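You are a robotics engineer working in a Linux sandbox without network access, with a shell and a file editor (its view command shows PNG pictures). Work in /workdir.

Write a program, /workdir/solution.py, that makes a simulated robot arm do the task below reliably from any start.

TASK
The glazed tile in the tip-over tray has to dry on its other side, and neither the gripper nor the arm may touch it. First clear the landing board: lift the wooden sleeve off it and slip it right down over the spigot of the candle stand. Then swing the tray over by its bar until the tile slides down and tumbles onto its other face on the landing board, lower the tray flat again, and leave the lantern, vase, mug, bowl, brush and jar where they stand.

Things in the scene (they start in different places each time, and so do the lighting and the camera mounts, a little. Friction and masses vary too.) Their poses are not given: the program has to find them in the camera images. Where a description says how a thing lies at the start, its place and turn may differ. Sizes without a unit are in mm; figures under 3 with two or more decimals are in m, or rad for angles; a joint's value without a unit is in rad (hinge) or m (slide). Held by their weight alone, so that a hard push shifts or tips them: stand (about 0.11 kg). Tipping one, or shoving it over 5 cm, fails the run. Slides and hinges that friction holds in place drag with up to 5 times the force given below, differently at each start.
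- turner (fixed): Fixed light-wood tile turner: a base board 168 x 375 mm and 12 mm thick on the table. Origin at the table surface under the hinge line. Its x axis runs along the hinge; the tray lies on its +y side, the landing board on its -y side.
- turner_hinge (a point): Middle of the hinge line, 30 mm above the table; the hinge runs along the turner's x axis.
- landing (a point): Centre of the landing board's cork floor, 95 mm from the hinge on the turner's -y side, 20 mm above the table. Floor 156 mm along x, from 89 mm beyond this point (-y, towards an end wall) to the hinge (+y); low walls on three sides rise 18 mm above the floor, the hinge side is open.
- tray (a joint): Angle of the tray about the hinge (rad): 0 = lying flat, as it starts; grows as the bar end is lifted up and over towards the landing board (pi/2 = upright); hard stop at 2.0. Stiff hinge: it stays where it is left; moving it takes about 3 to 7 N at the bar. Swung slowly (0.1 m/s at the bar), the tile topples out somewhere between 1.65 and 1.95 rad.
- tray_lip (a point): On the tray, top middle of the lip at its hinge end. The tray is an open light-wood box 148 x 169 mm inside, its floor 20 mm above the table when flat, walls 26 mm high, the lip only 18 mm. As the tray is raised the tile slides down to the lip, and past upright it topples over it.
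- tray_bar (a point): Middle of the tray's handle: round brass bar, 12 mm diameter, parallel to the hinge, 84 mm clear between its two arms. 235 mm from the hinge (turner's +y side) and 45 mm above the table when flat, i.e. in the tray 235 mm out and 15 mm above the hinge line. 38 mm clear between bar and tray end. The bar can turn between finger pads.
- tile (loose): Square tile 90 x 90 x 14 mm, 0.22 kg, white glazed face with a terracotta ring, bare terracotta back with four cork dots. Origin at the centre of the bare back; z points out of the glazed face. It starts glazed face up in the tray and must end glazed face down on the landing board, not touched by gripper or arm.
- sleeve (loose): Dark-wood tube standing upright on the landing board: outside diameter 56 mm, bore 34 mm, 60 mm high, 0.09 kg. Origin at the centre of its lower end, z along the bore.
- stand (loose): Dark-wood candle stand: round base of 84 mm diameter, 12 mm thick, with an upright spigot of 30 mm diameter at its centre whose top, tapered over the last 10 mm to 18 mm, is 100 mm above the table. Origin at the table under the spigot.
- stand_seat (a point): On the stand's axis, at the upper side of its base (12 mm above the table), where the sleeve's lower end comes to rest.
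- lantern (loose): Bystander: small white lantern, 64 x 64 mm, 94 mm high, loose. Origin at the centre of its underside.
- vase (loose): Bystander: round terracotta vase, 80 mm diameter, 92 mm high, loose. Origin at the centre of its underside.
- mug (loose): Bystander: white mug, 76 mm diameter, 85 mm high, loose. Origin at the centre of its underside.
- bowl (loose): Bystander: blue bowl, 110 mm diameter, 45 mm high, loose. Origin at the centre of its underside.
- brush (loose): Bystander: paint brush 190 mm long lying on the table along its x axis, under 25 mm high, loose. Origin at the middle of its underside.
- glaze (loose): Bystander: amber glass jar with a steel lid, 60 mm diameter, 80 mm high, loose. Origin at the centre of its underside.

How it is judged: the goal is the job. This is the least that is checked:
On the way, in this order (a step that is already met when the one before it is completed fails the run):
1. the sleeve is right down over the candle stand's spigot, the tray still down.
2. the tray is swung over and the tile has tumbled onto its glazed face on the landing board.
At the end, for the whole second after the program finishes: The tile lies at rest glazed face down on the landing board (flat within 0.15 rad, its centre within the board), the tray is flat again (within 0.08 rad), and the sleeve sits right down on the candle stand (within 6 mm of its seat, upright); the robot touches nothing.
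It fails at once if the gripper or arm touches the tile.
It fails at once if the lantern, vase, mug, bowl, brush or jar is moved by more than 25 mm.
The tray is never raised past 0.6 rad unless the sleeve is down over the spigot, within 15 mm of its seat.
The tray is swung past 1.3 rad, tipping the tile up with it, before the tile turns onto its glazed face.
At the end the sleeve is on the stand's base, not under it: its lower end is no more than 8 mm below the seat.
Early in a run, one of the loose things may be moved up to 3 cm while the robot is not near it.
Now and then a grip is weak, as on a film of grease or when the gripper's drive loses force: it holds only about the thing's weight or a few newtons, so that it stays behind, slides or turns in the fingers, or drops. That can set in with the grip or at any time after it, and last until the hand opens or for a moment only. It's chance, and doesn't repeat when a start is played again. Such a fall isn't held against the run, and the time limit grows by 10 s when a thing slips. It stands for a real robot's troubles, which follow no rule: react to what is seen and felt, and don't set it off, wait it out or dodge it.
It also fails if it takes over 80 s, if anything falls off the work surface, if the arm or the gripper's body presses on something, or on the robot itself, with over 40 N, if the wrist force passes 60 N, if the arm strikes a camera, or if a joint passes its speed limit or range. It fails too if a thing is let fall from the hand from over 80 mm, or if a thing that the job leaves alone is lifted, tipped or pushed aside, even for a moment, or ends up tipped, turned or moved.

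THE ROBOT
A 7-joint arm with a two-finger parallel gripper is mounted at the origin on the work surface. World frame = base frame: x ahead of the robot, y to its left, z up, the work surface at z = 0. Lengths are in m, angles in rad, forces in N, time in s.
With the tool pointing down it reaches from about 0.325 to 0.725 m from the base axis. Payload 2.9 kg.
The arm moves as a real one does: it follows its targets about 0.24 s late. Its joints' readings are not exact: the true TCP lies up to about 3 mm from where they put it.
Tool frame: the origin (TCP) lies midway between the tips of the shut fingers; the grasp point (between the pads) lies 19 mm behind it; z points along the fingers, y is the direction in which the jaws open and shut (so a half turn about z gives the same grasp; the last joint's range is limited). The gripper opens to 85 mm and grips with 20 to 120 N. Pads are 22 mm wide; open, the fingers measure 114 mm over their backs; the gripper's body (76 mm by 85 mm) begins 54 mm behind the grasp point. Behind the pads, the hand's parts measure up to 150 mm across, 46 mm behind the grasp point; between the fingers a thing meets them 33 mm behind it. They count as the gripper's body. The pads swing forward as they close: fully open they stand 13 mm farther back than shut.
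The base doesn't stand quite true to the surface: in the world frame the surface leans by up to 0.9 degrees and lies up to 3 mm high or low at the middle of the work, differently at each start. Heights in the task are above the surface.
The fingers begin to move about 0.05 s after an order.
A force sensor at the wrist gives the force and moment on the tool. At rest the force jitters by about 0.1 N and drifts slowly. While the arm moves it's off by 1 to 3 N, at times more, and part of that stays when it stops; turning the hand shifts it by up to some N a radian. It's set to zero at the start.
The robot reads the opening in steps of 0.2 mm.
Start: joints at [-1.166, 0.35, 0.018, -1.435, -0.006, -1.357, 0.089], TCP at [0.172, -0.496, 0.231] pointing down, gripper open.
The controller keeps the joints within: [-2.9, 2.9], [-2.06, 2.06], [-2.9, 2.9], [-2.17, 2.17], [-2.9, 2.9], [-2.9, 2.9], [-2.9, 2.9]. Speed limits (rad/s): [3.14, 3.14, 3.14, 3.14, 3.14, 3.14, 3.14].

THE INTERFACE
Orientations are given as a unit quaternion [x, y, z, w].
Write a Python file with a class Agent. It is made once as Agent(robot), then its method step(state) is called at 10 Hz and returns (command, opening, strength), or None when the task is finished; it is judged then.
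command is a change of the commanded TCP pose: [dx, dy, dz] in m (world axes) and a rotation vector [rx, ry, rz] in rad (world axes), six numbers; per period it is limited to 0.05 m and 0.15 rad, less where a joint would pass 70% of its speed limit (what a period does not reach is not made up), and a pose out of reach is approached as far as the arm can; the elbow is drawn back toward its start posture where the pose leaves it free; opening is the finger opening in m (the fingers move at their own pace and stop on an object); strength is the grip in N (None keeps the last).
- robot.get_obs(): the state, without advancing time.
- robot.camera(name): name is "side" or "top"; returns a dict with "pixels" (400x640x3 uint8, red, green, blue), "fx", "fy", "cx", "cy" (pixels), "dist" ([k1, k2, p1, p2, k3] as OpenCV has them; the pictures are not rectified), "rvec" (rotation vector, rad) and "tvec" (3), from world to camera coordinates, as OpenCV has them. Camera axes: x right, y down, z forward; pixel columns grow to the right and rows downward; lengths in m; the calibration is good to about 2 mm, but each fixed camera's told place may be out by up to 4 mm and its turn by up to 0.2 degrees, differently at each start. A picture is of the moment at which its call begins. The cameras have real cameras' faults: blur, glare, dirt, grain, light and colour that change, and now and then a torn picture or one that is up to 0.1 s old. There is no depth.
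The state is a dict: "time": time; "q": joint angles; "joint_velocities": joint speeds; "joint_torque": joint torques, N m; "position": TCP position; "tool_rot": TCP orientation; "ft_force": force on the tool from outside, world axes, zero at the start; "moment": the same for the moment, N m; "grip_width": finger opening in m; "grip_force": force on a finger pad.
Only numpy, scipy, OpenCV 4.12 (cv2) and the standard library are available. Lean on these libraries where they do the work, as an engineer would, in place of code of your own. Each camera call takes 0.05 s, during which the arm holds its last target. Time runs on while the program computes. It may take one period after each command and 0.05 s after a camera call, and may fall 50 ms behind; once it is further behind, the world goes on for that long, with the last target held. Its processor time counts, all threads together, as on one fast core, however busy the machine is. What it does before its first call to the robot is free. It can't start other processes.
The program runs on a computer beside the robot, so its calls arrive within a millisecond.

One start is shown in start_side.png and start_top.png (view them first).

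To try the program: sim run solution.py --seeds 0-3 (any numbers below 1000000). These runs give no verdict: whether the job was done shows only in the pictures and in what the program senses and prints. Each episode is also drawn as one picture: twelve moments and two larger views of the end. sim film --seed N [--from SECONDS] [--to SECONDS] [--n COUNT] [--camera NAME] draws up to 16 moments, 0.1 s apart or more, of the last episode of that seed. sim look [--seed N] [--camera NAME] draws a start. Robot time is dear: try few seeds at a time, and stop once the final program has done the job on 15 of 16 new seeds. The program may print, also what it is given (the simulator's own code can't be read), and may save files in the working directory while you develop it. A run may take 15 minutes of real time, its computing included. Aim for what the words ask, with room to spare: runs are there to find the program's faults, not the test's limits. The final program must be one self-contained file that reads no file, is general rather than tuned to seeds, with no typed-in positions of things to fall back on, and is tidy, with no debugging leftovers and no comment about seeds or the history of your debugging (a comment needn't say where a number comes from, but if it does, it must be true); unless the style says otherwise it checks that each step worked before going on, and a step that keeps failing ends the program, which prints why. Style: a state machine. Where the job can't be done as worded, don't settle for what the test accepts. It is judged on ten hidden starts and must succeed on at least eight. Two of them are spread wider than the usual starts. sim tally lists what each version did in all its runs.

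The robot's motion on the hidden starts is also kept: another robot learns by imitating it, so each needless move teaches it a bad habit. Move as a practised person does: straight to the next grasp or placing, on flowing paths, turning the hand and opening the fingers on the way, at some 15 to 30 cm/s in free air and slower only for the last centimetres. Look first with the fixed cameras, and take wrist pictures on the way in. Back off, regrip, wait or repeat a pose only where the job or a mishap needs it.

View /workdir/start_side.png

View /workdir/start_top.png

```bash
cd /workdir; ls -la; sim --help; sim run --help; sim look --help; sim film --help; nproc; python3 -V
```

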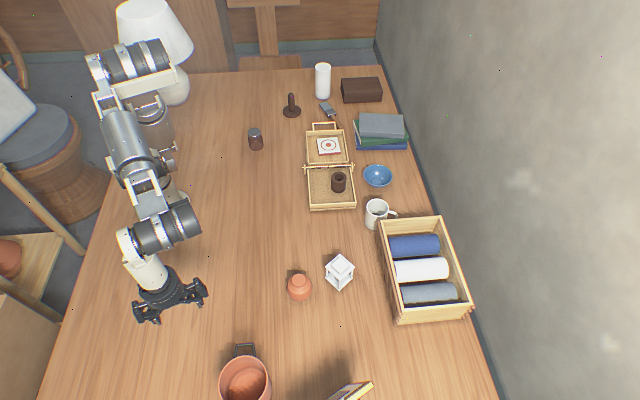

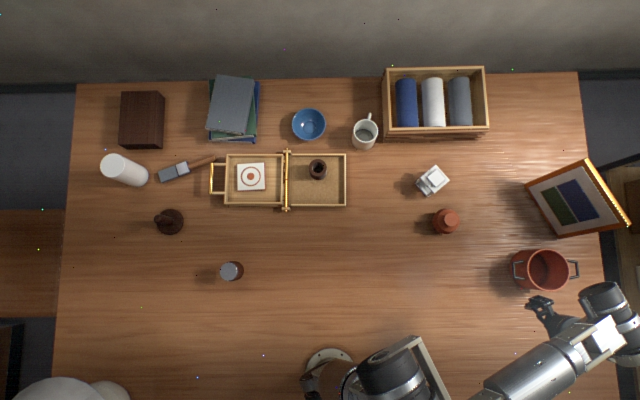

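```text
total 700
drwxr-xr-x  3 agent agent   4096 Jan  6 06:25 .
drwxr-xr-x 23 root  root    4096 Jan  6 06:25 ..
drwxr-xr-x  2 agent agent   4096 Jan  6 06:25 pics
-rw-r--r--  1 agent agent 370365 Jan  1  1970 start_side.png
-rw-r--r--  1 agent agent 331460 Jan  1  1970 start_top.png
usage: sim [-h] {run,look,film,tally} ...

positional arguments:
  {run,look,film,tally}

options:
  -h, --help            show this help message and exit
usage: sim run [-h] [--seeds SEEDS] [--film] program

positional arguments:
  program

options:
  -h, --help     show this help message and exit
  --seeds SEEDS
  --film
usage: sim look [-h] [--seed SEED] [--camera CAMERA]

options:
  -h, --help       show this help message and exit
  --seed SEED
  --camera CAMERA
usage: sim film [-h] [--seed SEED] [--from START] [--to STOP] [--n N]
                [--camera CAMERA]

options:
  -h, --help       show this help message and exit
  --seed SEED
  --from START
  --to STOP
  --n N
  --camera CAMERA
4
Python 3.13.15
```

```bash
cd /workdir; for s in 0 1 2 3 4 5; do sim look --seed $s --camera top; done; sim look --seed 0; ls -la . pics; sim tally
```

```text
picture: /workdir/pics/look_1.png
picture: /workdir/pics/look_2.png
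picture: /workdir/pics/look_3.png
picture: /workdir/pics/look_4.png
picture: /workdir/pics/look_5.png
picture: /workdir/pics/look_6.png
picture: /workdir/pics/look_7.png
.:
total 700
drwxr-xr-x  3 agent agent   4096 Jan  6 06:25 .
drwxr-xr-x 23 root  root    4096 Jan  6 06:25 ..
drwxr-xr-x  2 agent agent   4096 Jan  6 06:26 pics
-rw-r--r--  1 agent agent 370365 Jan  1  1970 start_side.png
-rw-r--r--  1 agent agent 331460 Jan  1  1970 start_top.png

pics:
total 2332
drwxr-xr-x 2 agent agent   4096 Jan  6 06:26 .
drwxr-xr-x 3 agent agent   4096 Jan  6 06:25 ..
-rw-r--r-- 1 agent agent 278337 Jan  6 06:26 look_1.png
-rw-r--r-- 1 agent agent 299485 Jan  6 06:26 look_2.png
-rw-r--r-- 1 agent agent 488015 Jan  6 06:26 look_3.png
-rw-r--r-- 1 agent agent 363015 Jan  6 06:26 look_4.png
-rw-r--r-- 1 agent agent 281986 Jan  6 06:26 look_5.png
-rw-r--r-- 1 agent agent 275057 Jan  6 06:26 look_6.png
-rw-r--r-- 1 agent agent 380317 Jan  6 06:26 look_7.png
no runs yet
```

```bash
cd /workdir; python3 -c "
import cv2,numpy as np
I=[cv2.imread(f'pics/look_{i}.png') for i in range(1,8)]
print([i.shape for i in I])
cv2.imwrite('m.png',np.vstack([np.hstack(I[i:i+2]) for i in (0,2,4)]))"
```

View /workdir/m.png

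```text
[(400, 640, 3), (400, 640, 3), (400, 640, 3), (400, 640, 3), (400, 640, 3), (400, 640, 3), (400, 640, 3)]
```

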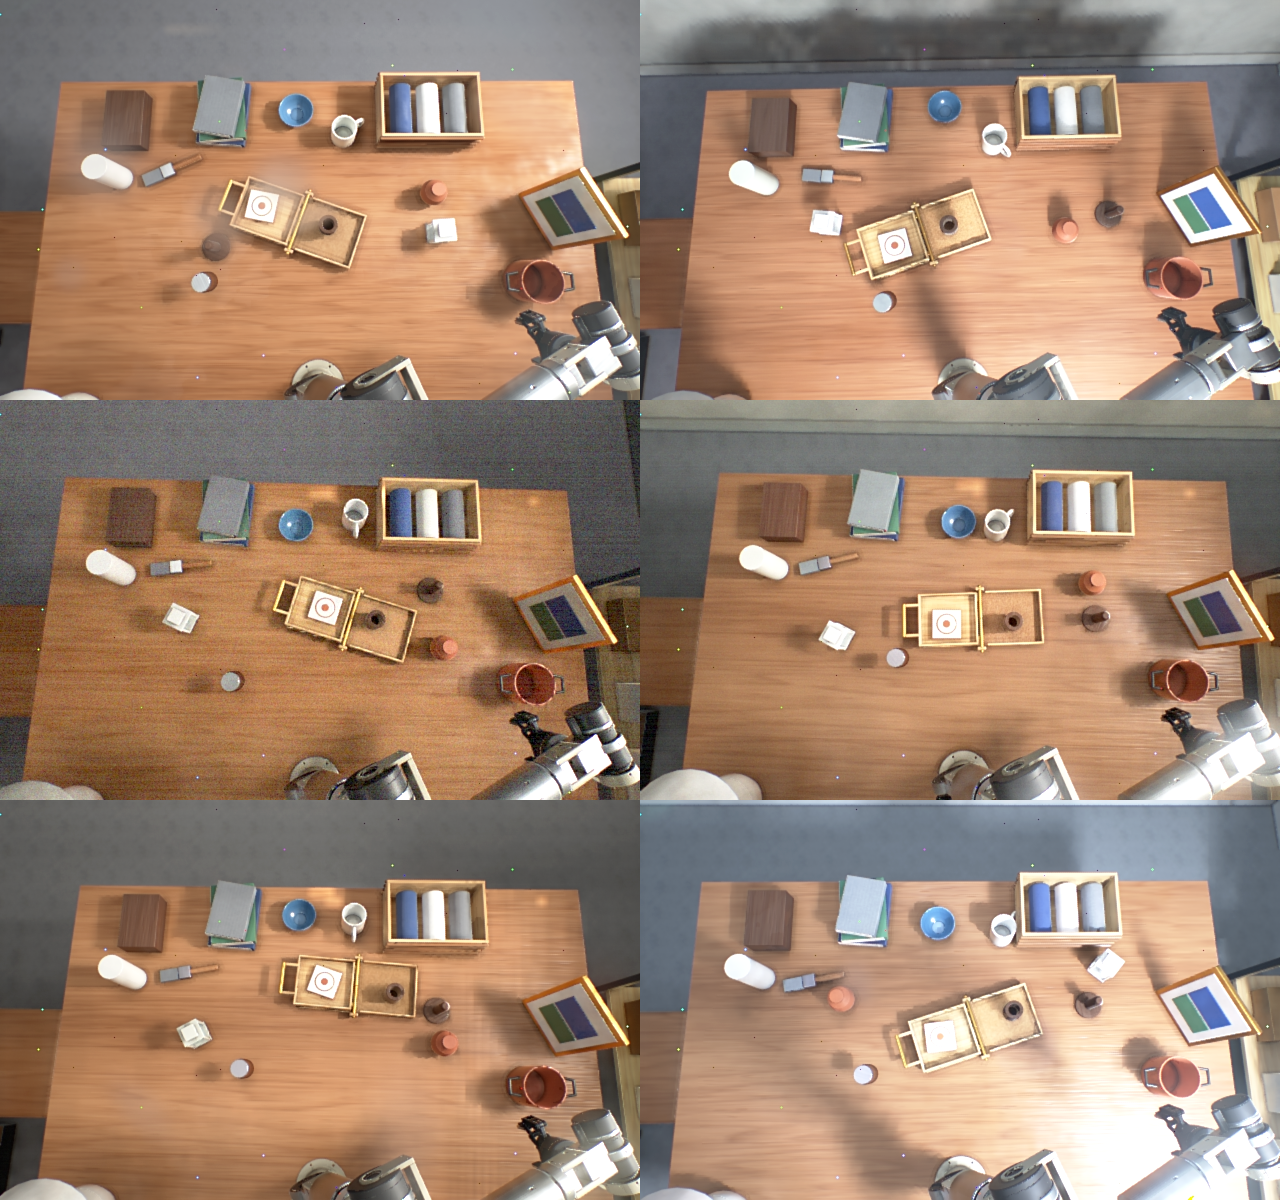

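```bash
cd /workdir; mkdir -p data; cat > cap.py <<'E'
import pickle, time, os
class Agent:
    def __init__(s, robot): s.r=robot
    def step(s, st):
        d={'st':st,'side':[], 'top':[]}
        for i in range(4):
            for c in('top','side'): d[c].append(s.r.camera(c))
        n='data/cap_%d.pkl'%time.time_ns()
        pickle.dump(d,open('/workdir/'+n,'wb')); print(n)
        return None
E
time sim run cap.py --seeds 0-3; ls data pics; python3 -c "
import pickle,glob
for f in sorted(glob.glob('data/*'))[:2]:
  d=pickle.load(open(f,'rb'));print(d['st'])
  for c in('top','side'):print({k:v for k,v in d[c][0].items() if k!='pixels'})"
```

```text
seed 0: ran (1.7 s)
  peaks (forces smoothed over 0.04 s; joint_speed as a share of its limit): {'wrist_N': 0.95, 'joint_speed': 0.0}
  printed:
    data/cap_1799216850113524335.pkl
seed 1: ran (1.7 s)
  peaks (forces smoothed over 0.04 s; joint_speed as a share of its limit): {'wrist_N': 0.48, 'joint_speed': 0.0}
  printed:
    data/cap_1799216850742142857.pkl
seed 2: ran (1.7 s)
  peaks (forces smoothed over 0.04 s; joint_speed as a share of its limit): {'wrist_N': 0.19, 'joint_speed': 0.01}
  printed:
    data/cap_1799216849467761723.pkl
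seed 3: ran (1.7 s)
  peaks (forces smoothed over 0.04 s; joint_speed as a share of its limit): {'wrist_N': 0.45, 'joint_speed': 0.01}
  printed:
    data/cap_1799216849391962387.pkl
4 run
data:
cap_1799216849391962387.pkl
cap_1799216849467761723.pkl
cap_1799216850113524335.pkl
cap_1799216850742142857.pkl

pics:
look_1.png
look_2.png
look_3.png
look_4.png
look_5.png
look_6.png
look_7.png
{'time': 0.0, 'q': array([-1.16213697,  0.34982112,  0.02228551, -1.44125499, -0.00601013,
       -1.35582535,  0.09069284]), 'joint_velocities': array([-3.37097123e-03,  1.17075631e-03, -9.48505134e-05, -1.07537913e-03,
        3.71478767e-03, -1.13777800e-03,  5.91097260e-05]), 'joint_torque': array([-7.58319634e-01, -3.52539065e+01, -1.36833579e+00,  1.22297335e+01,
       -2.22741184e+00, -1.89862350e-02,  1.23133050e-02]), 'position': array([ 0.17525976, -0.49287379,  0.22854843]), 'tool_rot': array([ 0.81661133, -0.57718137, -0.0018163 , -0.00207495]), 'ft_force': array([0., 0., 0.]), 'moment': array([-0.00138946, -0.00193161, -0.00295376]), 'grip_force': 0.0, 'grip_width': 0.08537399999999999}
{'fx': 382.3, 'fy': 382.3, 'cx': 320.9, 'cy': 198.3, 'dist': array([0., 0., 0., 0., 0.]), 'rvec': array([ 2.15417736, -2.10668255,  0.15853083]), 'tvec': array([0.00518078, 0.5291419 , 1.13339865])}
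{'fx': 366.73, 'fy': 366.79, 'cx': 320.78, 'cy': 191.74, 'dist': array([-3.283e-02,  3.659e-02, -2.300e-04,  3.000e-05, -1.260e-02]), 'rvec': array([ 2.44126793, -0.11489293,  0.07081121]), 'tvec': array([-0.53403641,  0.0656361 ,  1.29217691])}
{'time': 0.0, 'q': array([-1.16194062,  0.34982341,  0.022282  , -1.44122104, -0.0056543 ,
       -1.35601713,  0.09057987]), 'joint_velocities': array([-1.14932131e-03, -7.64531021e-05,  2.39121717e-04, -3.16351221e-03,
        8.32266584e-04,  3.96457163e-04,  4.74595899e-04]), 'joint_torque': array([-2.02543521e-01, -3.48808101e+01, -1.61054435e+00,  1.22411138e+01,
       -2.45307177e+00,  1.39956500e-02, -1.74483122e-03]), 'position': array([ 0.1754324 , -0.49274837,  0.22854231]), 'tool_rot': array([ 0.81667715, -0.57708757, -0.00179901, -0.00226484]), 'ft_force': array([0., 0., 0.]), 'moment': array([ 0.00052578,  0.00274305, -0.00149397]), 'grip_force': 0.0, 'grip_width': 0.08537399999999999}
{'fx': 382.3, 'fy': 382.3, 'cx': 320.9, 'cy': 198.3, 'dist': array([0., 0., 0., 0., 0.]), 'rvec': array([ 2.15226629, -2.11753417,  0.2093657 ]), 'tvec': array([-0.01808042,  0.55020246,  1.12679323])}
{'fx': 366.73, 'fy': 366.79, 'cx': 320.78, 'cy': 191.74, 'dist': array([-3.283e-02,  3.659e-02, -2.300e-04,  3.000e-05, -1.260e-02]), 'rvec': array([ 2.45575755, -0.12832816,  0.06018348]), 'tvec': array([-0.55807984,  0.06660417,  1.32634588])}

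real	0m16.773s
user	0m0.071s
sys	0m0.017s
```

```bash
cd /workdir; cat > ren.py <<'E'
import sys,re,os
seed=None
for l in sys.stdin:
    m=re.match(r'seed (\d+)',l)
    if m: seed=int(m.group(1))
    m=re.search(r'(data/cap_\d+.pkl)',l)
    if m: os.rename(m.group(1),'data/s%03d.pkl'%seed)
E
mv data/cap_1799216850113524335.pkl data/s000.pkl; mv data/cap_1799216850742142857.pkl data/s001.pkl; mv data/cap_1799216849467761723.pkl data/s002.pkl; mv data/cap_1799216849391962387.pkl data/s003.pkl
sim run cap.py --seeds 4-23 | python3 ren.py; ls data
cat > v.py <<'E'
import pickle,cv2,numpy as np,sys
def load(s): return pickle.load(open('data/s%03d.pkl'%s,'rb'))
E
python3 -c "
from v import *
for s in (0,3):
  d=load(s)
  for c in('top','side'):
    k=d[c][0];R=cv2.Rodrigues(k['rvec'])[0];print(c,-R.T@k['tvec'])
d=load(3)
a=np.mean([k['pixels'] for k in d['top']],0).astype('uint8')[160:290,230:490,::-1]
b=np.mean([k['pixels'] for k in d['side']],0).astype('uint8')[130:330,210:470,::-1]
cv2.imwrite('m.png',cv2.resize(np.vstack([a,b]),None,fx=5,fy=5,interpolation=cv2.INTER_CUBIC))"
```

View /workdir/m.png

```text
s000.pkl
s001.pkl
s002.pkl
s003.pkl
s004.pkl
s005.pkl
s006.pkl
s007.pkl
s008.pkl
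s009.pkl
s010.pkl
s011.pkl
s012.pkl
s013.pkl
s014.pkl
s015.pkl
s016.pkl
s017.pkl
s018.pkl
s019.pkl
s020.pkl
s021.pkl
s022.pkl
s023.pkl
top [ 0.34944739 -0.01671187  1.18478663]
side [ 0.46665839 -0.85499509  1.04589276]
top [ 0.33908363 -0.00122309  1.20400635]
side [ 0.43039627 -0.82881439  1.04261686]
```

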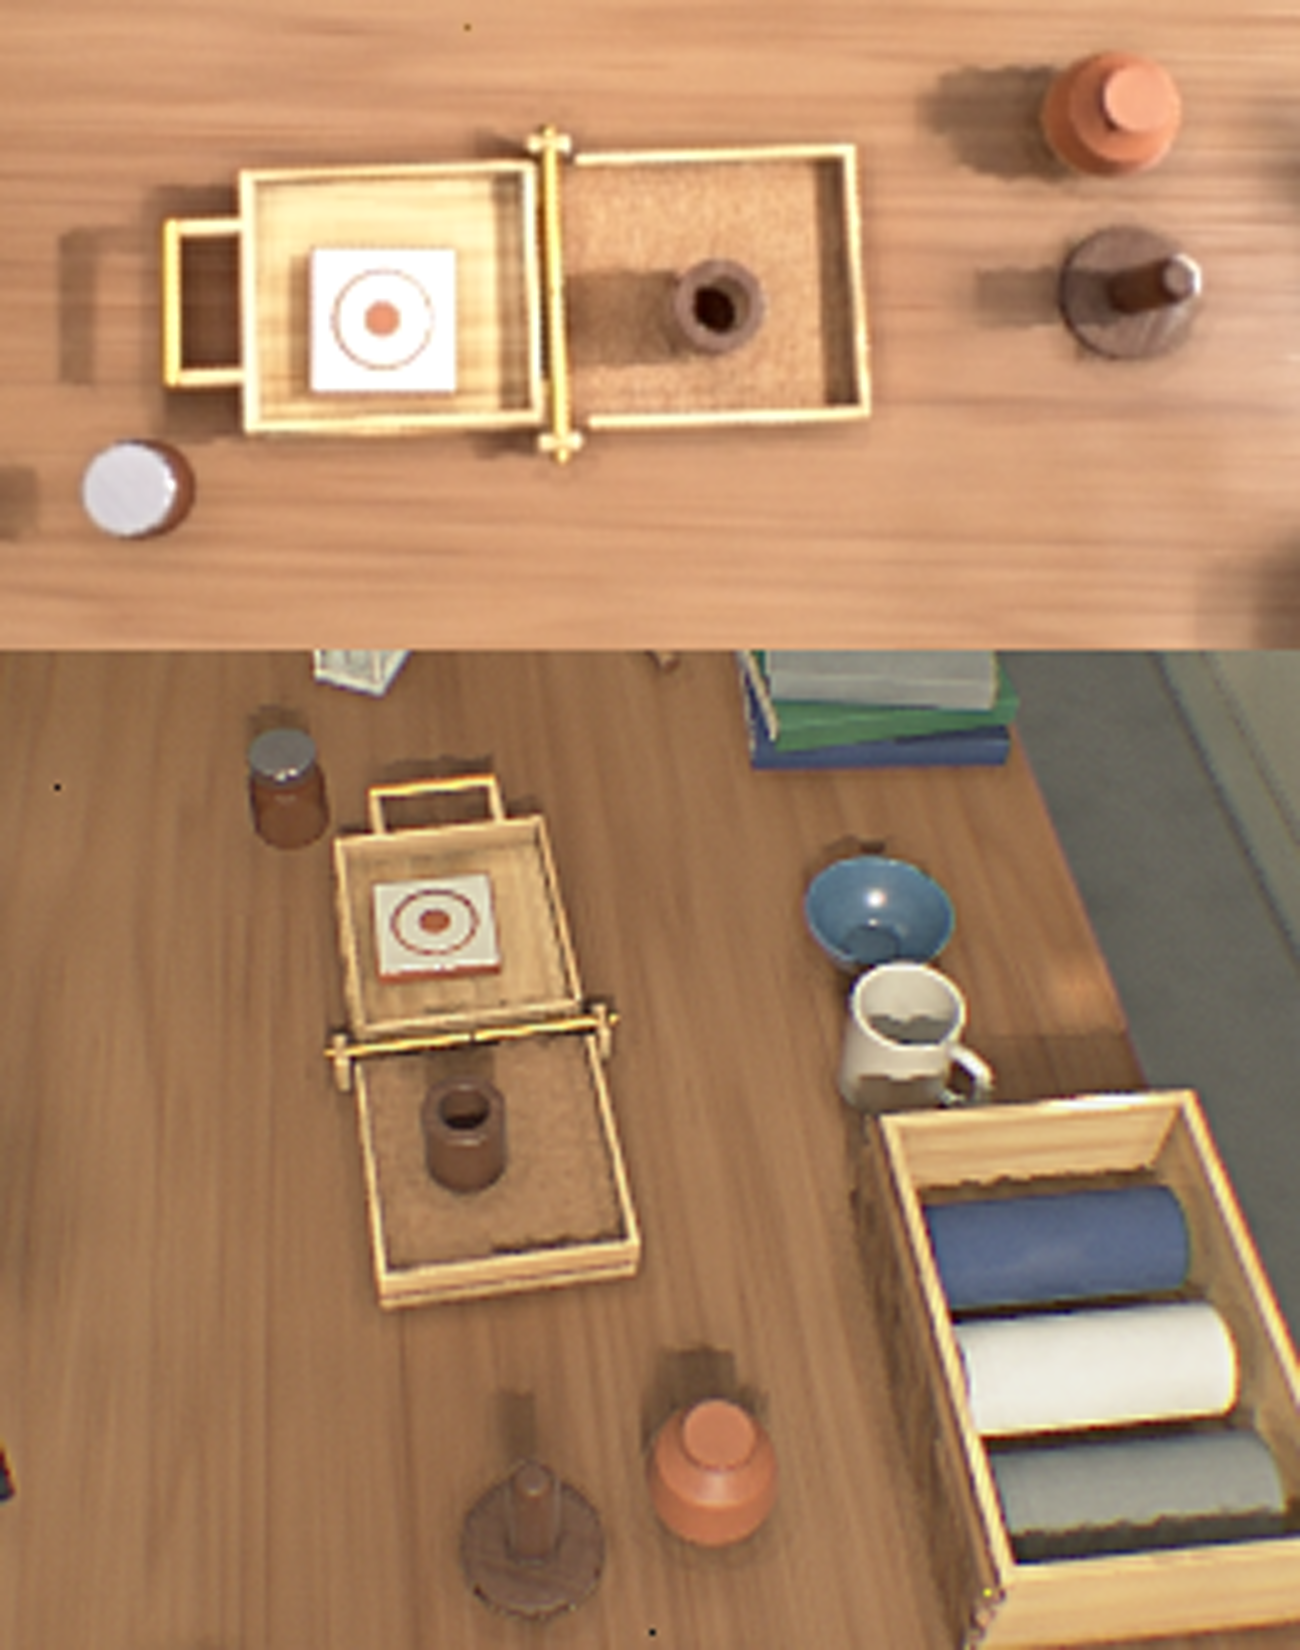

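```bash
cd /workdir; python3 -c "
from v import *
T=[];S=[]
for s in range(24):
  d=load(s)
  T.append(d['top'][0]['pixels'][100:320,100:530,::-1]); S.append(d['side'][0]['pixels'][60:360,170:460,::-1])
cv2.imwrite('m.png',np.vstack([np.hstack(T[i:i+4]) for i in range(0,24,4)]))
cv2.imwrite('m2.png',np.vstack([np.hstack(S[i:i+6]) for i in range(0,24,6)]))"
```

View /workdir/m.png

View /workdir/m2.png

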